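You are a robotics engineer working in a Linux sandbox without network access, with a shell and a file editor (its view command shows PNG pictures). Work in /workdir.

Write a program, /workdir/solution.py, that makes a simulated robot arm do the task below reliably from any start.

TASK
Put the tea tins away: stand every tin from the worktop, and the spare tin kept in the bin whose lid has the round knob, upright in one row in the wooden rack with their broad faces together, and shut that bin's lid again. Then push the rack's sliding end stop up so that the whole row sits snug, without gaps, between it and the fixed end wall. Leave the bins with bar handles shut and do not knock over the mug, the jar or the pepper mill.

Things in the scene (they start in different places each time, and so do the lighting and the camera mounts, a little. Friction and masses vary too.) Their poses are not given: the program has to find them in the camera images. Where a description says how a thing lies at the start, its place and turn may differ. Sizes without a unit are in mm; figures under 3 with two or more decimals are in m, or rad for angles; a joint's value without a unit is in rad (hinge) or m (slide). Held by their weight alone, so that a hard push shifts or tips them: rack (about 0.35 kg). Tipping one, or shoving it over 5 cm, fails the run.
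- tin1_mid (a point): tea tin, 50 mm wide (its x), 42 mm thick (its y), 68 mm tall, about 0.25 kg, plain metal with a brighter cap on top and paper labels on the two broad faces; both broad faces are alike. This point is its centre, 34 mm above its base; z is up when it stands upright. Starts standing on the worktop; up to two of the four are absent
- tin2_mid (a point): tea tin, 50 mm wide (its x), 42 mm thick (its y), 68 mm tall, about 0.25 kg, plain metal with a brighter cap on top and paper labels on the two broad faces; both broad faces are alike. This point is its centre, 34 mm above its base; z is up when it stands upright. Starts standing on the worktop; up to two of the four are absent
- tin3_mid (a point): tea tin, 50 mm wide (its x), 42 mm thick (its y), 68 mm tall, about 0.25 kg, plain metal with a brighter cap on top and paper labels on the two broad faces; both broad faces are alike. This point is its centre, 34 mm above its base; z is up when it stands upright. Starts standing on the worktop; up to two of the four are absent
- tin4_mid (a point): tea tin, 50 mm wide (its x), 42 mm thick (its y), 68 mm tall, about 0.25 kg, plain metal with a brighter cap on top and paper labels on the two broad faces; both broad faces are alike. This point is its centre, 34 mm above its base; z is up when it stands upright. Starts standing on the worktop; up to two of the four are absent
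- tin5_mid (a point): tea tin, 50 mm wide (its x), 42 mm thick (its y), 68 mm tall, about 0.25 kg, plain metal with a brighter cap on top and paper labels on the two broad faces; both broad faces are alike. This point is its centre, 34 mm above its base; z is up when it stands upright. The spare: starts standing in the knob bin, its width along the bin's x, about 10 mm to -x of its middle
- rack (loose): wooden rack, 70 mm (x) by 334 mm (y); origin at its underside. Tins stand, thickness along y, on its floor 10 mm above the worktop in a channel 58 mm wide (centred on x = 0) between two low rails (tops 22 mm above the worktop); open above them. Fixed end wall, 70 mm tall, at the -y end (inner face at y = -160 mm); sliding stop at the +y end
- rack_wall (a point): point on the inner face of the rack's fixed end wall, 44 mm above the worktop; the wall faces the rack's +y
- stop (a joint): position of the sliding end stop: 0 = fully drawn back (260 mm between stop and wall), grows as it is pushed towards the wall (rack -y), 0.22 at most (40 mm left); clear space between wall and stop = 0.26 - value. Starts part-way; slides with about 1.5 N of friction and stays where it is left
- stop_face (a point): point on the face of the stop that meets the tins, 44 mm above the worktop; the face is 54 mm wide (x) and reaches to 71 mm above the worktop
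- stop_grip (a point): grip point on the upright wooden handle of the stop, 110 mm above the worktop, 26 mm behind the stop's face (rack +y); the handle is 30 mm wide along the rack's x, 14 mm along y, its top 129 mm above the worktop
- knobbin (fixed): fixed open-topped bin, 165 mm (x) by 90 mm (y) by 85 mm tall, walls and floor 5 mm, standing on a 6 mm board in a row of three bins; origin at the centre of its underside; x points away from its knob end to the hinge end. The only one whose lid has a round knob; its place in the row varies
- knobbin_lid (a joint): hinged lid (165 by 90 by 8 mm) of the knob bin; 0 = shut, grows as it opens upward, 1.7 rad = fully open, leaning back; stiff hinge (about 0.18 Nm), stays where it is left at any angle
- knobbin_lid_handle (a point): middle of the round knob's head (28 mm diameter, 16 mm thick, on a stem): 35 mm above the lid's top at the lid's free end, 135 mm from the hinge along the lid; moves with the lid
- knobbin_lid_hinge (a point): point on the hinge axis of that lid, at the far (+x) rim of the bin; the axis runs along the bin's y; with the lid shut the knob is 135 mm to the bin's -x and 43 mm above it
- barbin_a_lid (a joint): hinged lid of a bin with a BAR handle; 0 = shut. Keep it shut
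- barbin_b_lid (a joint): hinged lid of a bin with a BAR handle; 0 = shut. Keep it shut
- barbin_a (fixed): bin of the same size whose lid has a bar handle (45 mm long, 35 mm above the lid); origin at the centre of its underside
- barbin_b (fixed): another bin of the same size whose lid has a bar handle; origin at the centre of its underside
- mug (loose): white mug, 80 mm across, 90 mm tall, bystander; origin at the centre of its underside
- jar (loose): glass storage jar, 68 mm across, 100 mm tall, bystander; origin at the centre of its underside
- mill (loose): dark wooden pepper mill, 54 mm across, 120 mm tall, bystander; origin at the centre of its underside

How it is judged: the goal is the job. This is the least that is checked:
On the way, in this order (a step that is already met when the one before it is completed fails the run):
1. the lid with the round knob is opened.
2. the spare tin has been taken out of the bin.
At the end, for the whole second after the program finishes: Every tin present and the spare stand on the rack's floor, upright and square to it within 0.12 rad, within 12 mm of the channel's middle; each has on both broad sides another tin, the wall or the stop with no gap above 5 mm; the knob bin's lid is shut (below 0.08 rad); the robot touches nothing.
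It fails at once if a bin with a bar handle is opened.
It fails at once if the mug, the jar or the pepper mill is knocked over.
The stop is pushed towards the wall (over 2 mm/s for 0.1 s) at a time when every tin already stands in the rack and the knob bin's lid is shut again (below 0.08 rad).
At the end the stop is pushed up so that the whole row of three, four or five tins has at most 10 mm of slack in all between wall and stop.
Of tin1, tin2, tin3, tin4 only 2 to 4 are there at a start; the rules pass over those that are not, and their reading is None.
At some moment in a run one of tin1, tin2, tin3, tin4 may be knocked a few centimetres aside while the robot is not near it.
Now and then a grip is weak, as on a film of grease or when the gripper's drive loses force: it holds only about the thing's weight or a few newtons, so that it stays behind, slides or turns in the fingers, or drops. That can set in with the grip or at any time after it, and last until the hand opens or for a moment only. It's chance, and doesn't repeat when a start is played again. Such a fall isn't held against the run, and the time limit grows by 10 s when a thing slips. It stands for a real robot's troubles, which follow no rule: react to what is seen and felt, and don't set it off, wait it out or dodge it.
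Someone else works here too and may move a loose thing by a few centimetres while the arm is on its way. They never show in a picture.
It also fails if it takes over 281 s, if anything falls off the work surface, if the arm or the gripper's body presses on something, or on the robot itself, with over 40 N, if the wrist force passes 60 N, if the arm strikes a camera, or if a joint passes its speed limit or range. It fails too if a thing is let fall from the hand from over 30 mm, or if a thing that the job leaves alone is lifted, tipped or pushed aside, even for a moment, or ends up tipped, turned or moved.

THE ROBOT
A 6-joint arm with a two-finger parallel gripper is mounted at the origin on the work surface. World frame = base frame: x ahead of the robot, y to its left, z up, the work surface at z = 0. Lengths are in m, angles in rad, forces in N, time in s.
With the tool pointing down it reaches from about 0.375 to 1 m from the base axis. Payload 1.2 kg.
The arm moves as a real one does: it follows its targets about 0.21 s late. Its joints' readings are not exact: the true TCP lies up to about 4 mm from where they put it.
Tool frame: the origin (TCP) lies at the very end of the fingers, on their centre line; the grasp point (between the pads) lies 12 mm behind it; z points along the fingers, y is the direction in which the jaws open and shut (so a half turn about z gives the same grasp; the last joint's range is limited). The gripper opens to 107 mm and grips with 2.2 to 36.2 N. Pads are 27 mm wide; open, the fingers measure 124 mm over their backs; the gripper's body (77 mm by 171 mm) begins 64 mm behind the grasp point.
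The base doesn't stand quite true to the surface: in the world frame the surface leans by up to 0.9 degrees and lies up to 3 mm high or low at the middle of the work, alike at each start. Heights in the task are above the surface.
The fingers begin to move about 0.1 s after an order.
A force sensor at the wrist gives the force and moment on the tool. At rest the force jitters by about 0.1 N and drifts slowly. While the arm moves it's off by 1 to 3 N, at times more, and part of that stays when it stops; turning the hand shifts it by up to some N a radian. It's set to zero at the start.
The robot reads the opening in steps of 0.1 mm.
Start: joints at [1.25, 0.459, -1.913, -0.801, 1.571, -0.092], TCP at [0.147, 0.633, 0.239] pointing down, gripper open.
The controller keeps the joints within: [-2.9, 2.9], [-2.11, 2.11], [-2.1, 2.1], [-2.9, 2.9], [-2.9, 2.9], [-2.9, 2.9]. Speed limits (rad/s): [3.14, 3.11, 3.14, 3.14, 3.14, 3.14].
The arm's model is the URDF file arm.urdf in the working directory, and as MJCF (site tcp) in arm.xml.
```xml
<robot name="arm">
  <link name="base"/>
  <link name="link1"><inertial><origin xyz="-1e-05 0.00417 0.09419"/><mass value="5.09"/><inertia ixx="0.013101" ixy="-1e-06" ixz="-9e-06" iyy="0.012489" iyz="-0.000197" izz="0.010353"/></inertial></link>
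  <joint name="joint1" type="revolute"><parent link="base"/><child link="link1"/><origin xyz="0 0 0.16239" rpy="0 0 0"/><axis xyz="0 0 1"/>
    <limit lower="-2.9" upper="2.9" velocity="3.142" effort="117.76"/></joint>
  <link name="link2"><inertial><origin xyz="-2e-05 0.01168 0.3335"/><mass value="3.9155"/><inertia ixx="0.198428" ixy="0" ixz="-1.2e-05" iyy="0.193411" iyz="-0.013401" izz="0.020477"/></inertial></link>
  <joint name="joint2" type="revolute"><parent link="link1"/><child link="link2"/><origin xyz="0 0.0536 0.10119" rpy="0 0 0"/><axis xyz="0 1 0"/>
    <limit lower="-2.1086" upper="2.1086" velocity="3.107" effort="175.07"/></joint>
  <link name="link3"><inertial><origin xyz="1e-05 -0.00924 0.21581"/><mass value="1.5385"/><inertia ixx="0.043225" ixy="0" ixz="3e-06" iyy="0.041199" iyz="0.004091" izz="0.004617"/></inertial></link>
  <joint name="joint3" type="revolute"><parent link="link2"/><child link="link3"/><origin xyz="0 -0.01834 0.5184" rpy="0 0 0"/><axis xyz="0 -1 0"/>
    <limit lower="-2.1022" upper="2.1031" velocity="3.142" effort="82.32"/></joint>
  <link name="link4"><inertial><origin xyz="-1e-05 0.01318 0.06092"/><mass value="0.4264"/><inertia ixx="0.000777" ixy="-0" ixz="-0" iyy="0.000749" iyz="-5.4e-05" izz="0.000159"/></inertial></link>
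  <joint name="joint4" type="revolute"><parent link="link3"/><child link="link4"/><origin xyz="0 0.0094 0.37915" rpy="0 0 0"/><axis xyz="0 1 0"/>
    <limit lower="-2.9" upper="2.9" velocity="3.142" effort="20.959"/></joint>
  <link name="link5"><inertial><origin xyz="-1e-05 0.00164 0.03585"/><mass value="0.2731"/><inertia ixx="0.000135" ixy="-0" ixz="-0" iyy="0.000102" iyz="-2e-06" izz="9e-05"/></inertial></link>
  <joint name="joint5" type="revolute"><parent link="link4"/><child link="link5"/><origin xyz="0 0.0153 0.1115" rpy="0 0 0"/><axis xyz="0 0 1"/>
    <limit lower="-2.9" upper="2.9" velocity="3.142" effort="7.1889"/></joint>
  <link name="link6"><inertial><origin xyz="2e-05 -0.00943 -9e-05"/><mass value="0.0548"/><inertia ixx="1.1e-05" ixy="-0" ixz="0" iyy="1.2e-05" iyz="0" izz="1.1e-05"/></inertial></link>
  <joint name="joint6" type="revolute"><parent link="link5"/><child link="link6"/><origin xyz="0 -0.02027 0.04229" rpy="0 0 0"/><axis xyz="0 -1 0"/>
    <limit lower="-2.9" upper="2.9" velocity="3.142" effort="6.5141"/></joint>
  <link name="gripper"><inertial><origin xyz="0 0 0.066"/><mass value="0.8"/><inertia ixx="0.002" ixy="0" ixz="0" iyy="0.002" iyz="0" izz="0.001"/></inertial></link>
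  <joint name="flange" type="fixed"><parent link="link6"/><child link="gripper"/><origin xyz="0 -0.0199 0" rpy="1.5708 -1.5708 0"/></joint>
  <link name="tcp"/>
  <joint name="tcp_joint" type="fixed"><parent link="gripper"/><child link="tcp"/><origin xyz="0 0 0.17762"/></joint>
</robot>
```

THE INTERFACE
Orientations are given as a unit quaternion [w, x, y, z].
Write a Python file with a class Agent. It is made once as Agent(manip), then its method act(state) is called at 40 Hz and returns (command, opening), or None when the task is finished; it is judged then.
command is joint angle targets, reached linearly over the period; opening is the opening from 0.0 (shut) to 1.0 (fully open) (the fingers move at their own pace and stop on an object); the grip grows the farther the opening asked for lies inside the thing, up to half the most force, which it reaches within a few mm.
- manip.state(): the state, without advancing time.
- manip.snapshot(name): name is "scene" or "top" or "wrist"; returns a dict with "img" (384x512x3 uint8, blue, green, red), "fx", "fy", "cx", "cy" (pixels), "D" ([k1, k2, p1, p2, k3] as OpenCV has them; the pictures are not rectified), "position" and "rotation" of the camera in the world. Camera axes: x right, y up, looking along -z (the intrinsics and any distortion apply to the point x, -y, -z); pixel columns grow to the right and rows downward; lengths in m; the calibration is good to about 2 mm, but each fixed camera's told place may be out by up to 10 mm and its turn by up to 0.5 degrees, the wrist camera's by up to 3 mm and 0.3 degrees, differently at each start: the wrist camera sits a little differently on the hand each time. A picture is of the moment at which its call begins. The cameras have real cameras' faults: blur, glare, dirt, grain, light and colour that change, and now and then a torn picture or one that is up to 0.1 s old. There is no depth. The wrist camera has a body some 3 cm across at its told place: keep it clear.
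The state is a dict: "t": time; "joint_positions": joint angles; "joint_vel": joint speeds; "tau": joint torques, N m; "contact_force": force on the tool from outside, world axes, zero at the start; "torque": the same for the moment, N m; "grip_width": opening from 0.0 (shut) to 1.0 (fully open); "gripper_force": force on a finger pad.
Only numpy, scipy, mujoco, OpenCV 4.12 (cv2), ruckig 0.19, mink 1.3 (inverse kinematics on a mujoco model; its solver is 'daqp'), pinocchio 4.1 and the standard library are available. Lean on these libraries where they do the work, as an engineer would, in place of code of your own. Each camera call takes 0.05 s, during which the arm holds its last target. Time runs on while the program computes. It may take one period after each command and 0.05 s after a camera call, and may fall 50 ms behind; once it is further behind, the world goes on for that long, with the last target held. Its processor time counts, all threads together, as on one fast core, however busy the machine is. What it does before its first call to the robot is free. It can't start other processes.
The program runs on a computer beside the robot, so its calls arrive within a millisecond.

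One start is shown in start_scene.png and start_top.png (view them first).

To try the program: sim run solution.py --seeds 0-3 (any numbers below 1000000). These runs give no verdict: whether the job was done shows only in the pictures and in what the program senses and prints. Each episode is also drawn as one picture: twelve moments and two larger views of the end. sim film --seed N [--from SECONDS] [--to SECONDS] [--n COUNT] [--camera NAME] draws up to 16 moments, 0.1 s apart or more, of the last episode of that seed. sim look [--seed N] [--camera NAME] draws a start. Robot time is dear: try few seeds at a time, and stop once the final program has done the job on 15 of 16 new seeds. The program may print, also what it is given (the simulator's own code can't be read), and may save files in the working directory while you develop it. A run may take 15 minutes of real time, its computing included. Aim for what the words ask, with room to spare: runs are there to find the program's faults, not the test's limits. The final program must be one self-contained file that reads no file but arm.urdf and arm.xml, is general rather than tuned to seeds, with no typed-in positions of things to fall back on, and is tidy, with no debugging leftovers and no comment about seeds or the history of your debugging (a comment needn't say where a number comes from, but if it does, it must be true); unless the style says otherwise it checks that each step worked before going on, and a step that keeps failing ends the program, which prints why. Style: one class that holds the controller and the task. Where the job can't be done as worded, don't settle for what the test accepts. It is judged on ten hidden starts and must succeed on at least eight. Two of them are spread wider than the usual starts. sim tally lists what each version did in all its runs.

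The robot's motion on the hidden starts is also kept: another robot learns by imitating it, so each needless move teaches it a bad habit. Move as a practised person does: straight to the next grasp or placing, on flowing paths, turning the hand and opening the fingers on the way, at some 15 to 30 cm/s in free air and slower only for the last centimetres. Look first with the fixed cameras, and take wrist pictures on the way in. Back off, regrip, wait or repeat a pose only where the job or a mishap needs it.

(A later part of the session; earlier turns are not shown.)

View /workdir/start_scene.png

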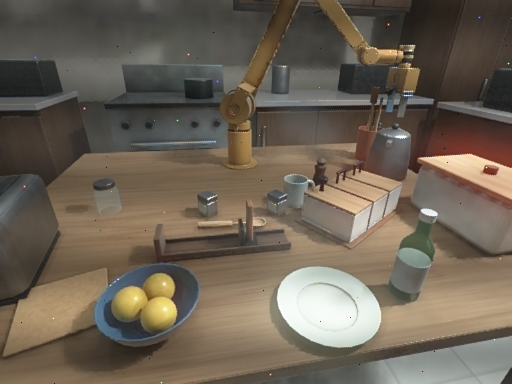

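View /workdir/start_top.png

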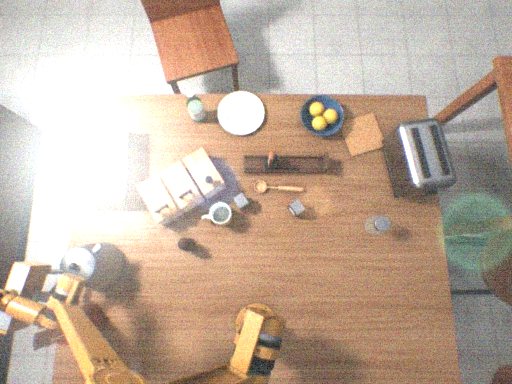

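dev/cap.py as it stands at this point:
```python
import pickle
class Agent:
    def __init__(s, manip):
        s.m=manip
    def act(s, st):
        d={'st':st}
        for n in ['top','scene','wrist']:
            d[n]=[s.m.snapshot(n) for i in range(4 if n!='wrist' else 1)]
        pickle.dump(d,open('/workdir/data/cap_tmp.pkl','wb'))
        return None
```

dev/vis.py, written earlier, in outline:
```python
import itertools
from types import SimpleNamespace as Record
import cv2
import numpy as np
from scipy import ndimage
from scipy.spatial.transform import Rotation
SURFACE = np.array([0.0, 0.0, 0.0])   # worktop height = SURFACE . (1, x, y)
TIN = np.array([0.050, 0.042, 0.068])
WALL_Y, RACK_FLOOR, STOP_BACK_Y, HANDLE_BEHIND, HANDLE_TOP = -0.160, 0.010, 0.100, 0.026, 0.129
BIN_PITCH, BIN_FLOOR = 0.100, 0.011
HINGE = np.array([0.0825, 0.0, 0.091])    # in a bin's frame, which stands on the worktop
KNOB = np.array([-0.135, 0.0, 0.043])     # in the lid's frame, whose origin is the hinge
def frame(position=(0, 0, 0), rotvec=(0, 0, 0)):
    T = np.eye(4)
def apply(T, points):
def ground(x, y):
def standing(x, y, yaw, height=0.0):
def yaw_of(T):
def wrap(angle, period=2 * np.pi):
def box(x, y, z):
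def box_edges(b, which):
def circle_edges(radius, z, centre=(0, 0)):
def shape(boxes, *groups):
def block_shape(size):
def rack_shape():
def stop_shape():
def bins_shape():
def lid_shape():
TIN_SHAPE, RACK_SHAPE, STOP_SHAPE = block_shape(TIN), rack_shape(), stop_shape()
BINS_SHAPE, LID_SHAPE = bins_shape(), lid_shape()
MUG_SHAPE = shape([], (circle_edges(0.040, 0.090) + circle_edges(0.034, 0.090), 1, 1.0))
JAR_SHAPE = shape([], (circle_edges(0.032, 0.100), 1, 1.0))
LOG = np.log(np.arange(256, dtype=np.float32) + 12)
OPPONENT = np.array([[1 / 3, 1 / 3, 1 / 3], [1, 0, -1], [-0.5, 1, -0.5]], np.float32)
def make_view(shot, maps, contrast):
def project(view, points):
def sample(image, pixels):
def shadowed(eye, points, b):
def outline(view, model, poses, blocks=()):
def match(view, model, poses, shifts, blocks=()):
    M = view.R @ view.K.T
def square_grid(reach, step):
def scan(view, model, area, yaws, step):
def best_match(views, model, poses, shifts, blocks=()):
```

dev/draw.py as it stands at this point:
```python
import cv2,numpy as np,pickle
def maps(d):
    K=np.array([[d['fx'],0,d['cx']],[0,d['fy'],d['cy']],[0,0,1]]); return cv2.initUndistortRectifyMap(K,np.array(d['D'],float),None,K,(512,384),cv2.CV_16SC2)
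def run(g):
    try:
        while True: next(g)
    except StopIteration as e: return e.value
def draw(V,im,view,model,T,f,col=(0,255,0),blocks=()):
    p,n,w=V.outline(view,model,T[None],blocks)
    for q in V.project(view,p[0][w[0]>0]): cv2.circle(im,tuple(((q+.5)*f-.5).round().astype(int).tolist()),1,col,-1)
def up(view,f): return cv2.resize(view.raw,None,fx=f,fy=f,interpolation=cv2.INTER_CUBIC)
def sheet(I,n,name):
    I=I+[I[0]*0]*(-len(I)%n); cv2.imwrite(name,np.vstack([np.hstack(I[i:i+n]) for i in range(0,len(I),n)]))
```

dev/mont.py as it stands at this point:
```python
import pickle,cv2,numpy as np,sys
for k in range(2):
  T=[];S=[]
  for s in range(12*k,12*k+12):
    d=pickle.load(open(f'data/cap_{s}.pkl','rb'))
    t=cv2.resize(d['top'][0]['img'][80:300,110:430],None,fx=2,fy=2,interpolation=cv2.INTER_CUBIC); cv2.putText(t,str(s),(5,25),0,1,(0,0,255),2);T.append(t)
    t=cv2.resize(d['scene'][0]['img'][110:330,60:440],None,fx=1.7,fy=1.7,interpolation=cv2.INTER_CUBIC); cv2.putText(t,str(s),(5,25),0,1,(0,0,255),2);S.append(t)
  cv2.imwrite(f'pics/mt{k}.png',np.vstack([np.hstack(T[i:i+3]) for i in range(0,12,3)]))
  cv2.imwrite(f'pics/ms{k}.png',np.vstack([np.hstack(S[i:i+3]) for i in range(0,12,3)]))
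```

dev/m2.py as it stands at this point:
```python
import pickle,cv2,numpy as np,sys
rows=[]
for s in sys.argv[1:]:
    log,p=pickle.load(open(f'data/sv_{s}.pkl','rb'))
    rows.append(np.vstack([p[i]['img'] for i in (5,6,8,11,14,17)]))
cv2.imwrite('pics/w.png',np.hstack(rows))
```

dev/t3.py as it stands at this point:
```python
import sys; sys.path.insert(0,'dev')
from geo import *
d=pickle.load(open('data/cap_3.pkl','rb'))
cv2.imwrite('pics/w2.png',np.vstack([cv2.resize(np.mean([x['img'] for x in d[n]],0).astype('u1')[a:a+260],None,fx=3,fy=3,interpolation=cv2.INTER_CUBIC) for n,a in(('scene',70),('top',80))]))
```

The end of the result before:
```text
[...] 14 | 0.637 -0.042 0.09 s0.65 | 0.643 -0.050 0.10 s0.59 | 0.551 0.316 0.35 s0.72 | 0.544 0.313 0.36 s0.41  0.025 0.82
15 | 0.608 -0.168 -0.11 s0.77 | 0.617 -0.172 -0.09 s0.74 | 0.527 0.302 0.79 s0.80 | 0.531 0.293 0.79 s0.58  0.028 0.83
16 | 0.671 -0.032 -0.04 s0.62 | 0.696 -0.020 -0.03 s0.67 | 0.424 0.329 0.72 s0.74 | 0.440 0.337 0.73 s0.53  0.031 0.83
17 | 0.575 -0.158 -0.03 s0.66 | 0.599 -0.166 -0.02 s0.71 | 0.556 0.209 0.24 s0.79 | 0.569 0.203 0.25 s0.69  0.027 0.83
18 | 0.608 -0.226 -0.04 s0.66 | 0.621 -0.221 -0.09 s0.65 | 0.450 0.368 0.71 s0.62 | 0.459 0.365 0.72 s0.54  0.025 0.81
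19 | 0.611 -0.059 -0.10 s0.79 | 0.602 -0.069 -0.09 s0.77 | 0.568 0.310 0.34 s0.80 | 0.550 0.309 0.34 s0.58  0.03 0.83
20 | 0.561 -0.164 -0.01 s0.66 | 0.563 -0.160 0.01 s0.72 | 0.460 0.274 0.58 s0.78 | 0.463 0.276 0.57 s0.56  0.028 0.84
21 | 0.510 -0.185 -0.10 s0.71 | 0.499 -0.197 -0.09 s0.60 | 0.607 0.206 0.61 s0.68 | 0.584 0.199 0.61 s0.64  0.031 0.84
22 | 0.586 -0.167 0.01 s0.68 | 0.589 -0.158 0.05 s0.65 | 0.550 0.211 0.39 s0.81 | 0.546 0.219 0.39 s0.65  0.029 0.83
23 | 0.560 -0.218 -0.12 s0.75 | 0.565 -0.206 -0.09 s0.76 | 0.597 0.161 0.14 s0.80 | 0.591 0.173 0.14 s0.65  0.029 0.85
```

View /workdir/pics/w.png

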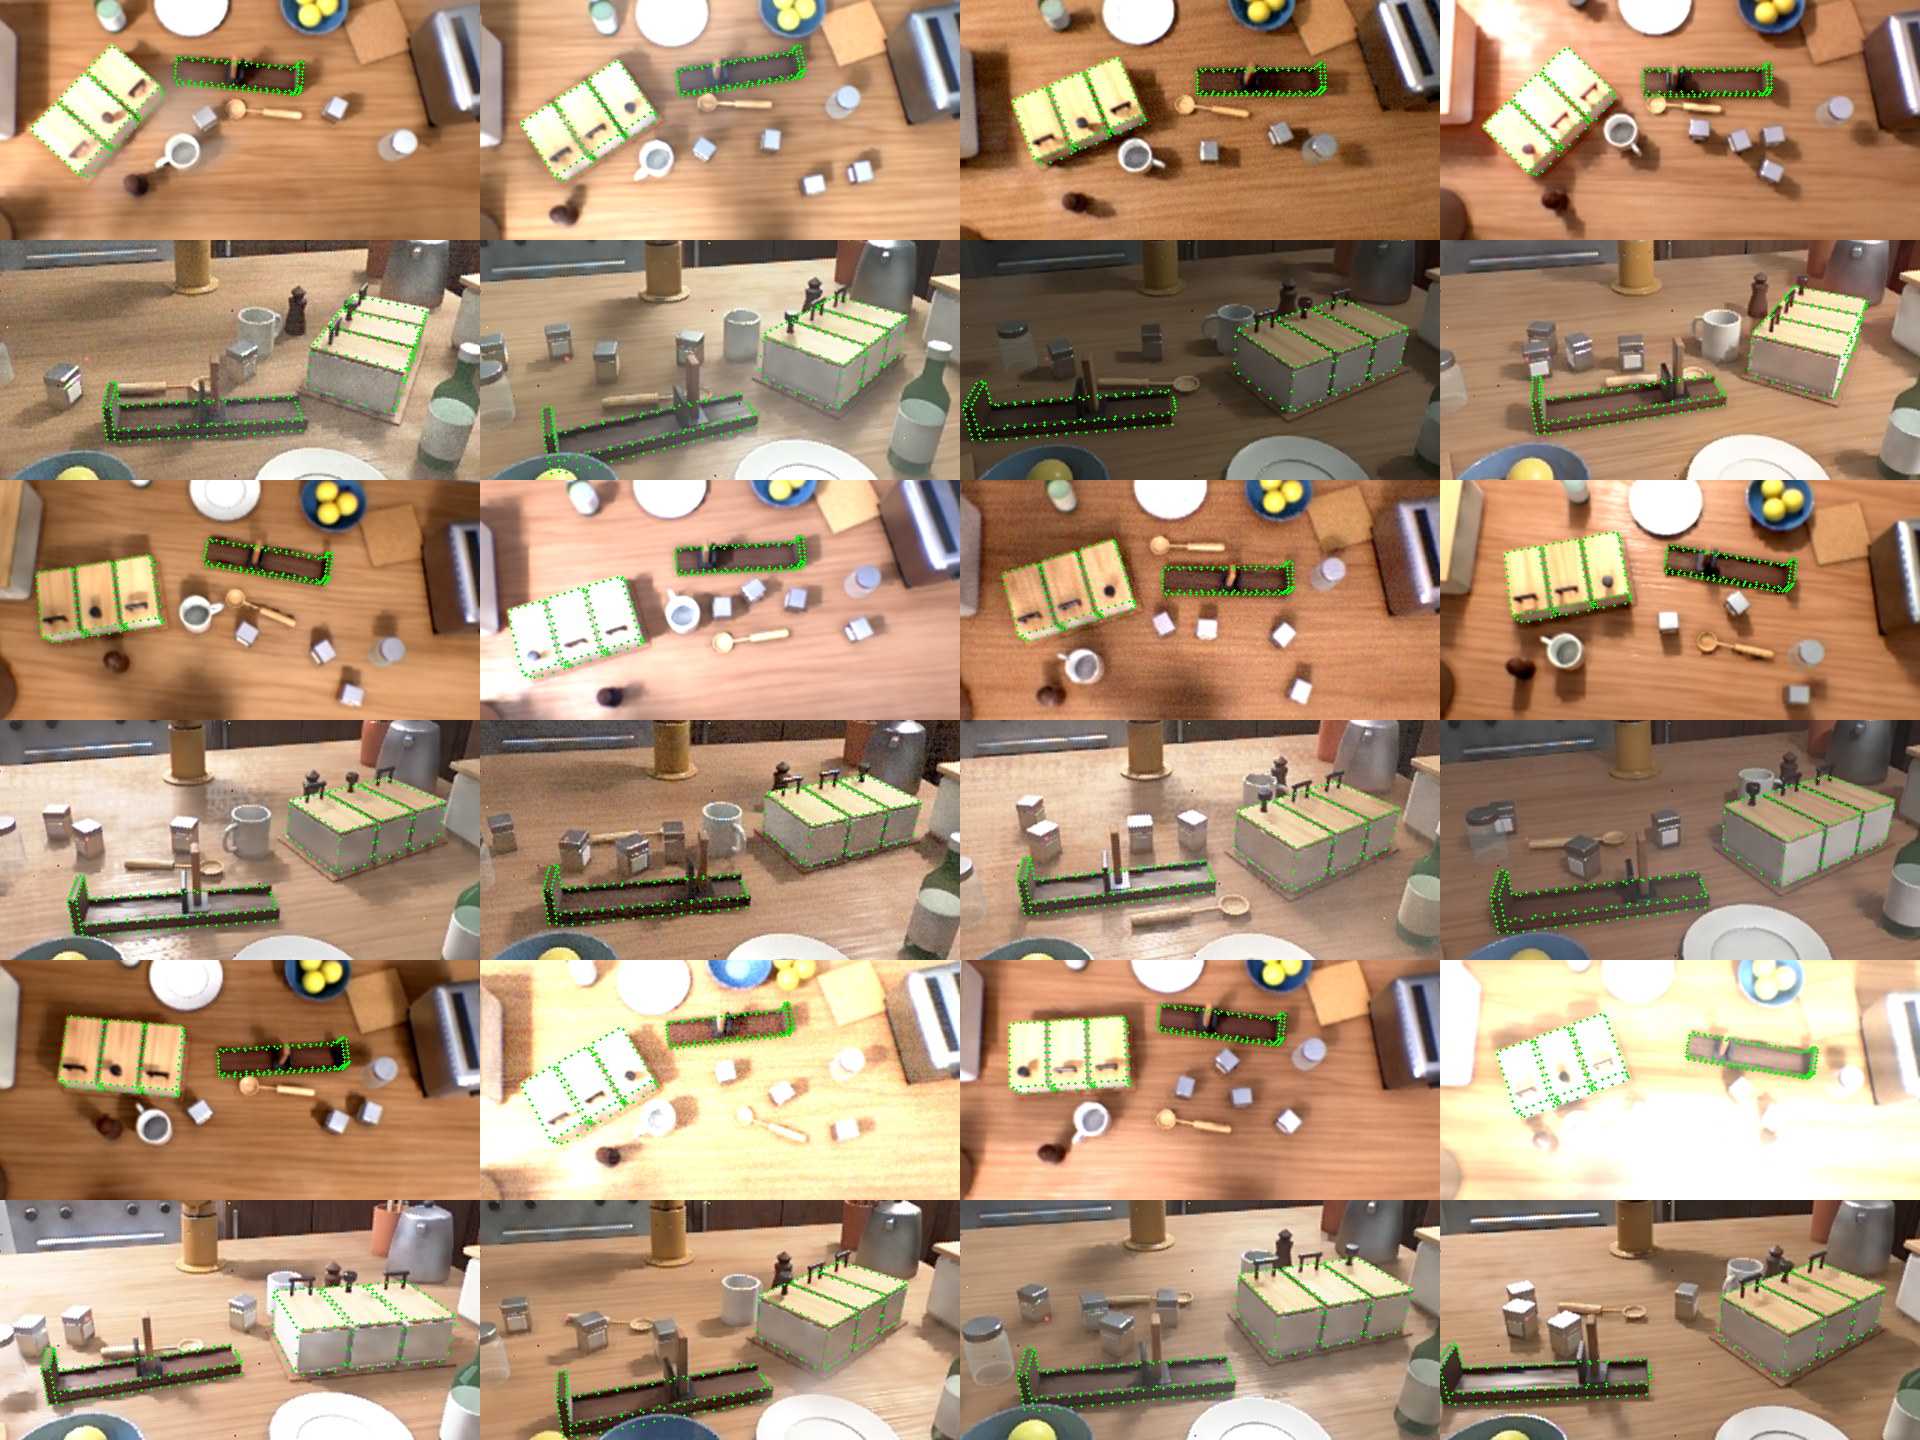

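```bash
cd /workdir; for s in $(seq 24 47); do sim run dev/cap.py --seeds $s >/dev/null; mv data/cap_tmp.pkl data/cap_$s.pkl; done
cat > dev/t5.py <<'E'
import sys,time,os; sys.path.insert(0,'dev')
import vis as V
from vis import *; from draw import *
I=[]
def greyness(view):
    blue=view.colour[...,1]
    small=cv2.resize(blue,None,fx=.125,fy=.125,interpolation=cv2.INTER_AREA)
    back=cv2.resize(ndimage.percentile_filter(small,30,9),blue.shape[::-1])
    return np.clip(cv2.GaussianBlur(blue,(0,0),1)-back,-.1,None)/np.maximum(-back,.15)
for s in range(int(sys.argv[1]),int(sys.argv[2])):
    d=pickle.load(open(f'data/cap_{s}.pkl','rb')); t0=time.time()
    views=[make_view(dict(d[n][0],img=np.median([x['img'] for x in d[n][:3]],0).astype('u1')),maps(d[n][0]),4) for n in('top','scene')]
    t1=time.time(); ims=[up(v,1.5) for v in views]; o=f'{s} '; F=[]
    for model,area,yaws in((RACK_SHAPE,((.45,.78),(-.35,.14)),np.arange(-.6,.61,.05)),(BINS_SHAPE,((.28,.77),(.08,.57)),np.arange(-.5,1.3,.05))):
        S=[run(scan(v,model,area,yaws,.008)) for v in views]
        J=sum(ndimage.maximum_filter(x,(1,4,4)) for x in S); k,i,j=np.unravel_index(J.argmax(),J.shape); F.append([])
        for v,im,x in zip(views,ims,S):
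            T,sc=best_match([v],model,[standing(area[0][0]+i*.008,area[1][0]+j*.008,yaws[k]+a) for a in np.arange(-3,4)*.02],square_grid(.024,.003))
            F[-1].append(refine(v,model,T,(.01,.01,0,0,0,.05)))
    # knob
    bar=0
    for v,T in zip(views,F[1]):
        L=v.colour[...,0]; r=[]
        for b in (-1,0,1):
            at=lambda P: sample(L,project(v,apply(T,np.array(P)+(-.0525,b*.1,0))))
            ends=np.mean([at([(0,sg*y,.134+dz) for y in(.019,.023) for sg in(-1,1)]+[(0,sg*.018,.115+dz) for sg in(-1,1)]) for dz in(0,)])
            head=at([(0,0,.134),(.008,0,.134),(-.008,0,.134),(0,0,.126),(0,0,.112),(0,0,.142)]).mean()
            r.append(ends-head)
        bar=bar+np.array(r); o+=str(np.round(r,2))
    rack=standing(*np.mean([T[:2,3] for T in F[0]],0),np.mean([yaw_of(T) for T in F[0]]))
    ys=np.arange(-.12,.104,.002)
    sc=sum(match(v,STOP_SHAPE,[T],ys[:,None]*T[:3,1])[0] for v,T in zip(views,F[0]))/2; y=ys[sc.argmax()]; o+=f' room {y+.16:.3f} {sc.max():.2f} {sc[abs(ys-y)>.012].max():.2f}'
    for v,im,T,B in zip(views,ims,*F):
        draw(V,im,v,STOP_SHAPE,T@frame((0,y,0)),1.5,(255,255,0))
        cv2.circle(im,tuple((project(v,apply(B,(-.0525,(bar.argmax()-1)*.1,.134)))*1.5).astype(int).tolist()),10,(0,0,255),1)
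        v.eye+=rack[:3,3]-T[:3,3]
    area=((.2,.70),(-.54,.30)); st=.004
    X,Y=np.meshgrid(area[0][0]+np.arange(126)*st,area[1][0]+np.arange(210)*st,indexing='ij')
    G=[greyness(v) for v in views]
    grey=lambda z:[np.clip(sample(g,project(v,np.stack([X,Y,0*X+z],-1))),0,1) for g,v in zip(G,views)]
    free=np.ones(X.shape,bool); P=np.stack([X,Y,0*X],-1)
    q=abs(apply(np.linalg.inv(rack),P)); free&=~((q[...,0]<.05)&(q[...,1]<.18))
    q=abs(apply(np.linalg.inv(F[1][0]),P)); free&=~((q[...,0]<.1)&(q[...,1]<.16))
    for model,z,r in((MUG_SHAPE,.09,.04),(JAR_SHAPE,.1,.034)):
        J=sum(ndimage.maximum_filter(run(scan(v,model,area,[0],st))[0][:126,:210]+.3*g,4) for v,g in zip(views,grey(z)))/2*free
        J=ndimage.gaussian_filter(J,1);i,j=np.unravel_index(J.argmax(),J.shape); o+=f' c{J.max():.2f}'; free&=np.hypot(X-X[i,j],Y-Y[i,j])>r+.018
        for v,im in zip(views,ims): draw(V,im,v,model,standing(X[i,j],Y[i,j],0),1.5,(255,0,255))
    yaws=np.arange(12)*np.pi/12
    S=[run(scan(v,TIN_SHAPE,area,yaws,st))[:,:126,:210] for v in views]; g=[ndimage.uniform_filter(a,7) for a in grey(.068)]
    D=[ndimage.maximum_filter(x+.4*a,(1,3,3)) for x,a in zip(S,g)]
    J=sum(D)/2; o+='\n    '
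    for n in range(6):
        k,i,j=np.unravel_index((J*free).argmax(),J.shape); o+=f'| {J[k,i,j]:.2f} ({D[0][k,i,j]:.2f} {D[1][k,i,j]:.2f} g{g[0][i,j]:.1f} {g[1][i,j]:.1f}) '
        free&=np.hypot(X-X[i,j],Y-Y[i,j])>.042
        for v,im in zip(views,ims):
            T=standing(X[i,j],Y[i,j],yaws[k])
            if J[k,i,j]>.55: draw(V,im,v,TIN_SHAPE,T,1.5)
            cv2.putText(im,'%d'%(100*J[k,i,j]),tuple((project(v,T[:3,3])*1.5+(-8,22)).astype(int).tolist()),0,.45,(255,0,0),1)
    print(o,round(time.time()-t1,2))
    cv2.putText(ims[0],str(s),(165,190),0,1,(0,0,255),2)
    I.append(np.vstack([ims[0][160:400,160:640],ims[1][200:440,100:580]]))
sheet(I[:12],4,'pics/w.png');sheet(I[12:],4,'pics/w2.png')
E
export OMP_NUM_THREADS=1 OPENBLAS_NUM_THREADS=1 OPENCV_FOR_THREADS_NUM=1; python dev/t5.py 0 24
```

View /workdir/pics/w.png

```text
0 [-0.18  0.58 -0.1 ][-0.09  0.13 -0.22] room 0.142 0.33 0.28 c0.89 c0.97
    | 0.97 (1.10 0.85 g1.0 0.9) | 0.88 (1.00 0.77 g1.0 1.0) | 0.42 (0.33 0.51 g0.0 0.8) | 0.42 (0.40 0.43 g0.4 0.9) | 0.42 (0.25 0.58 g0.0 0.9) | 0.37 (0.21 0.53 g0.0 0.8)  1.45
1 [ 0.55 -0.27 -0.11][ 0.36 -0.07 -0.17] room 0.188 0.35 0.21 c0.98 c1.04
    | 1.02 (1.07 0.97 g1.0 1.0) | 0.99 (1.07 0.92 g1.0 0.8) | 0.98 (1.02 0.95 g1.0 0.9) | 0.97 (1.02 0.92 g1.0 0.8) | 0.56 (0.43 0.69 g0.5 0.8) | 0.47 (0.21 0.74 g0.1 1.0)  1.48
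2 [-0.36  0.98 -0.36][-0.3   0.74 -0.33] room 0.158 0.32 0.17 c1.00 c0.90
    | 0.92 (0.99 0.85 g1.0 0.9) | 0.89 (1.01 0.77 g1.0 0.6) | 0.46 (0.26 0.66 g0.0 0.9) | 0.41 (0.47 0.35 g0.1 0.6) | 0.39 (0.14 0.63 g0.1 1.0) | 0.37 (0.58 0.15 g0.0 0.0)  1.5
3 [-0.33 -0.31  0.63][-0.15 -0.06 -0.04] room 0.212 0.30 0.22 c1.05 c0.97
    | 0.93 (1.06 0.80 g1.0 0.6) | 0.92 (1.04 0.80 g0.9 0.8) | 0.90 (1.03 0.76 g1.0 0.9) | 0.87 (0.98 0.77 g1.0 0.8) | 0.49 (0.47 0.51 g0.1 0.7) | 0.45 (0.20 0.70 g0.2 0.9)  1.49
4 [-0.28  1.13 -0.18][-0.14  0.78 -0.34] room 0.160 0.47 0.37 c1.05 c1.00
    | 0.99 (1.01 0.98 g1.0 1.0) | 0.96 (1.01 0.90 g0.9 1.0) | 0.95 (1.04 0.86 g1.0 0.8) | 0.52 (0.47 0.56 g0.0 0.2) | 0.44 (0.46 0.42 g0.0 0.0) | 0.43 (0.06 0.80 g0.1 1.0)  1.47
5 [-0.22 -0.1   0.13][-0.59 -0.61  0.52] room 0.216 0.33 0.25 c0.92 c0.92
    | 0.89 (1.03 0.75 g1.0 0.8) | 0.89 (1.05 0.73 g1.0 0.8) | 0.88 (1.03 0.74 g1.0 0.8) | 0.88 (1.12 0.63 g1.0 0.6) | 0.49 (0.86 0.12 g0.6 0.0) | 0.45 (0.49 0.41 g0.6 0.5)  1.49
6 [ 1.26 -0.18  0.01][ 0.54 -0.45 -0.3 ] room 0.122 0.51 0.44 c0.84 c1.03
    | 1.05 (1.06 1.05 g1.0 1.0) | 1.02 (1.08 0.96 g1.0 0.9) | 1.01 (1.09 0.94 g1.0 1.0) | 0.94 (1.01 0.87 g1.0 0.8) | 0.53 (0.45 0.61 g0.0 0.5) | 0.43 (0.20 0.67 g0.1 1.0)  1.54
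7 [ 0.68 -0.45 -0.49][ 0.65 -0.11 -0.15] room 0.190 0.30 0.22 c0.99 c0.95
    | 0.98 (1.03 0.93 g1.0 0.9) | 0.96 (1.06 0.86 g1.0 0.9) | 0.88 (1.06 0.71 g1.0 0.8) | 0.49 (0.35 0.63 g0.1 0.9) | 0.49 (0.43 0.55 g0.0 0.8) | 0.46 (0.27 0.64 g0.1 0.6)  1.55
8 [-0.24  1.16 -0.29][-0.33  0.45 -0.27] room 0.132 0.42 0.27 c0.95 c0.87
    | 0.97 (1.08 0.86 g1.0 1.0) | 0.97 (1.02 0.91 g1.0 0.9) | 0.96 (1.03 0.89 g1.0 0.9) | 0.45 (0.09 0.81 g0.1 1.0) | 0.42 (0.13 0.72 g0.1 0.7) | 0.41 (0.26 0.55 g0.1 0.4)  1.53
9 [ 0.62 -0.26 -0.18][ 0.42 -0.56 -0.42] room 0.150 0.37 0.27 c0.81 c0.88
    | 0.93 (1.01 0.86 g1.0 0.8) | 0.86 (0.90 0.81 g1.0 0.7) | 0.82 (0.95 0.68 g1.0 0.8) | 0.47 (0.27 0.67 g0.3 0.9) | 0.40 (0.18 0.62 g0.2 0.8) | 0.39 (0.50 0.27 g0.7 0.1)  1.54
10 [-0.18 -0.17  0.73][-0.41 -0.51  0.22] room 0.168 0.48 0.39 c0.97 c1.07
    | 0.99 (1.06 0.91 g1.0 1.0) | 0.97 (1.06 0.87 g1.0 0.9) | 0.95 (1.06 0.84 g1.0 0.9) | 0.93 (1.11 0.76 g1.0 0.9) | 0.57 (0.33 0.81 g0.6 0.9) | 0.48 (0.21 0.76 g0.3 1.0)  1.52
11 [-0.07  0.48 -0.1 ][-0.51  0.42 -0.42] room 0.204 0.49 0.28 c0.80 c0.72
    | 0.98 (0.92 1.04 g1.0 1.0) | 0.79 (0.54 1.04 g0.8 1.0) | 0.65 (0.37 0.92 g0.5 0.9) | 0.60 (0.52 0.68 g1.0 0.9) | 0.55 (0.39 0.70 g0.4 1.0) | 0.54 (0.19 0.89 g0.1 0.9)  1.5
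12 [-0.35  0.77 -0.29][0.08 0.12 0.14] room 0.192 0.23 0.20 c1.06 c1.00
    | 0.99 (1.07 0.92 g1.0 0.8) | 0.96 (1.09 0.82 g1.0 0.7) | 0.94 (1.05 0.83 g1.0 0.8) | 0.92 (1.03 0.81 g1.0 0.8) | 0.59 (0.43 0.75 g0.5 1.0) | 0.43 (0.55 0.31 g0.4 0.8)  1.52
13 [ 0.7  -0.2  -0.29][ 0.47 -0.43 -0.29] room 0.210 0.37 0.29 c1.03 c0.98
    | 0.96 (1.07 0.85 g1.0 0.9) | 0.91 (1.05 0.78 g1.0 0.8) | 0.45 (0.50 0.40 g0.7 0.6) | 0.44 (0.23 0.65 g0.0 1.0) | 0.41 (0.27 0.54 g0.1 0.9) | 0.38 (0.50 0.27 g0.7 0.0)  1.53
14 [-0.29 -0.32  0.72][-0.47 -0.37  0.44] room 0.156 0.27 0.09 c0.89 c0.94
    | 0.91 (1.04 0.78 g1.0 0.8) | 0.90 (1.00 0.80 g1.0 0.8) | 0.89 (1.08 0.70 g1.0 0.8) | 0.86 (1.04 0.68 g1.0 0.8) | 0.52 (0.57 0.47 g0.6 0.9) | 0.46 (0.66 0.27 g0.9 0.0)  1.53
15 [ 0.48 -0.42 -0.54][ 0.06 -0.15 -0.13] room 0.160 0.40 0.13 c1.06 c1.04
    | 0.99 (1.13 0.85 g1.0 0.8) | 0.98 (1.08 0.89 g1.0 0.9) | 0.93 (1.09 0.76 g1.0 0.7) | 0.53 (0.34 0.72 g0.2 1.0) | 0.44 (0.43 0.45 g0.3 0.9) | 0.42 (0.37 0.47 g0.0 0.7)  1.52
16 [-0.3  -0.35  1.21][-0.14 -0.1   0.07] room 0.154 0.31 0.20 c1.02 c0.93
    | 0.97 (1.05 0.89 g1.0 0.8) | 0.97 (1.07 0.87 g0.9 0.6) | 0.96 (1.01 0.91 g1.0 0.8) | 0.93 (1.05 0.81 g1.0 0.7) | 0.49 (0.26 0.71 g0.2 1.0) | 0.45 (0.19 0.72 g0.1 0.8)  1.55
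17 [ 0.97 -0.44 -0.19][ 0.63 -0.44 -0.45] room 0.200 0.45 0.29 c0.96 c0.98
    | 0.95 (1.00 0.90 g1.0 0.8) | 0.95 (1.13 0.77 g1.0 0.7) | 0.64 (0.48 0.80 g0.0 0.8) | 0.55 (0.42 0.67 g0.4 0.8) | 0.48 (0.32 0.64 g0.0 0.8) | 0.44 (0.47 0.42 g0.2 0.4)  1.51
18 [-0.    0.65 -0.16][-0.26  0.14  0.07] room 0.120 0.40 0.31 c0.85 c0.89
    | 1.02 (1.00 1.04 g1.0 0.9) | 1.01 (0.90 1.12 g1.0 1.0) | 0.91 (0.85 0.96 g0.9 0.9) | 0.57 (0.48 0.65 g0.0 0.5) | 0.50 (0.29 0.71 g0.1 1.0) | 0.41 (0.27 0.54 g0.1 0.3)  1.51
19 [-0.5   0.76 -0.34][-0.11  0.6  -0.33] room 0.188 0.41 0.29 c1.01 c1.00
    | 0.97 (1.09 0.86 g1.0 0.8) | 0.94 (1.06 0.83 g1.0 0.8) | 0.88 (1.10 0.65 g1.0 0.7) | 0.86 (1.05 0.66 g1.0 0.9) | 0.51 (0.36 0.66 g0.1 0.8) | 0.45 (0.17 0.73 g0.0 0.8)  1.51
20 [ 0.97 -0.2  -0.19][ 0.34 -0.18 -0.15] room 0.178 0.40 0.28 c1.00 c1.06
    | 0.99 (0.97 1.00 g1.0 0.9) | 0.89 (1.05 0.73 g1.0 0.9) | 0.46 (0.23 0.70 g0.0 1.0) | 0.43 (0.26 0.61 g0.2 0.8) | 0.41 (0.23 0.60 g0.1 0.6) | 0.36 (0.40 0.31 g0.0 0.7)  1.5
21 [-0.43 -0.36  0.4 ][-0.03 -0.01  0.14] room 0.158 0.38 0.18 c1.03 c1.01
    | 0.98 (1.09 0.87 g1.0 0.9) | 0.92 (1.01 0.82 g1.0 0.9) | 0.53 (0.37 0.70 g0.0 1.0) | 0.45 (0.22 0.67 g0.0 0.9) | 0.44 (0.17 0.71 g0.0 0.9) | 0.43 (0.31 0.54 g0.3 0.9)  1.48
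22 [ 0.53 -0.37 -0.4 ][ 0.41 -0.4  -0.3 ] room 0.174 0.39 0.19 c1.00 c1.00
    | 0.99 (1.05 0.93 g1.0 0.9) | 0.98 (1.11 0.84 g1.0 0.8) | 0.82 (0.82 0.83 g0.8 0.7) | 0.49 (0.29 0.69 g0.0 0.9) | 0.46 (0.23 0.69 g0.2 0.8) | 0.46 (0.31 0.60 g0.4 0.8)  1.5
23 [-0.37 -0.54  0.88][-0.35 -0.48  0.71] room 0.154 0.36 0.13 c1.03 c1.07
    | 0.98 (1.11 0.86 g1.0 0.7) | 0.78 (1.08 0.49 g1.0 0.4) | 0.56 (0.29 0.83 g0.0 1.0) | 0.49 (0.37 0.61 g0.0 0.9) | 0.48 (0.25 0.71 g0.1 0.9) | 0.44 (0.31 0.57 g0.0 0.6)  1.49
```

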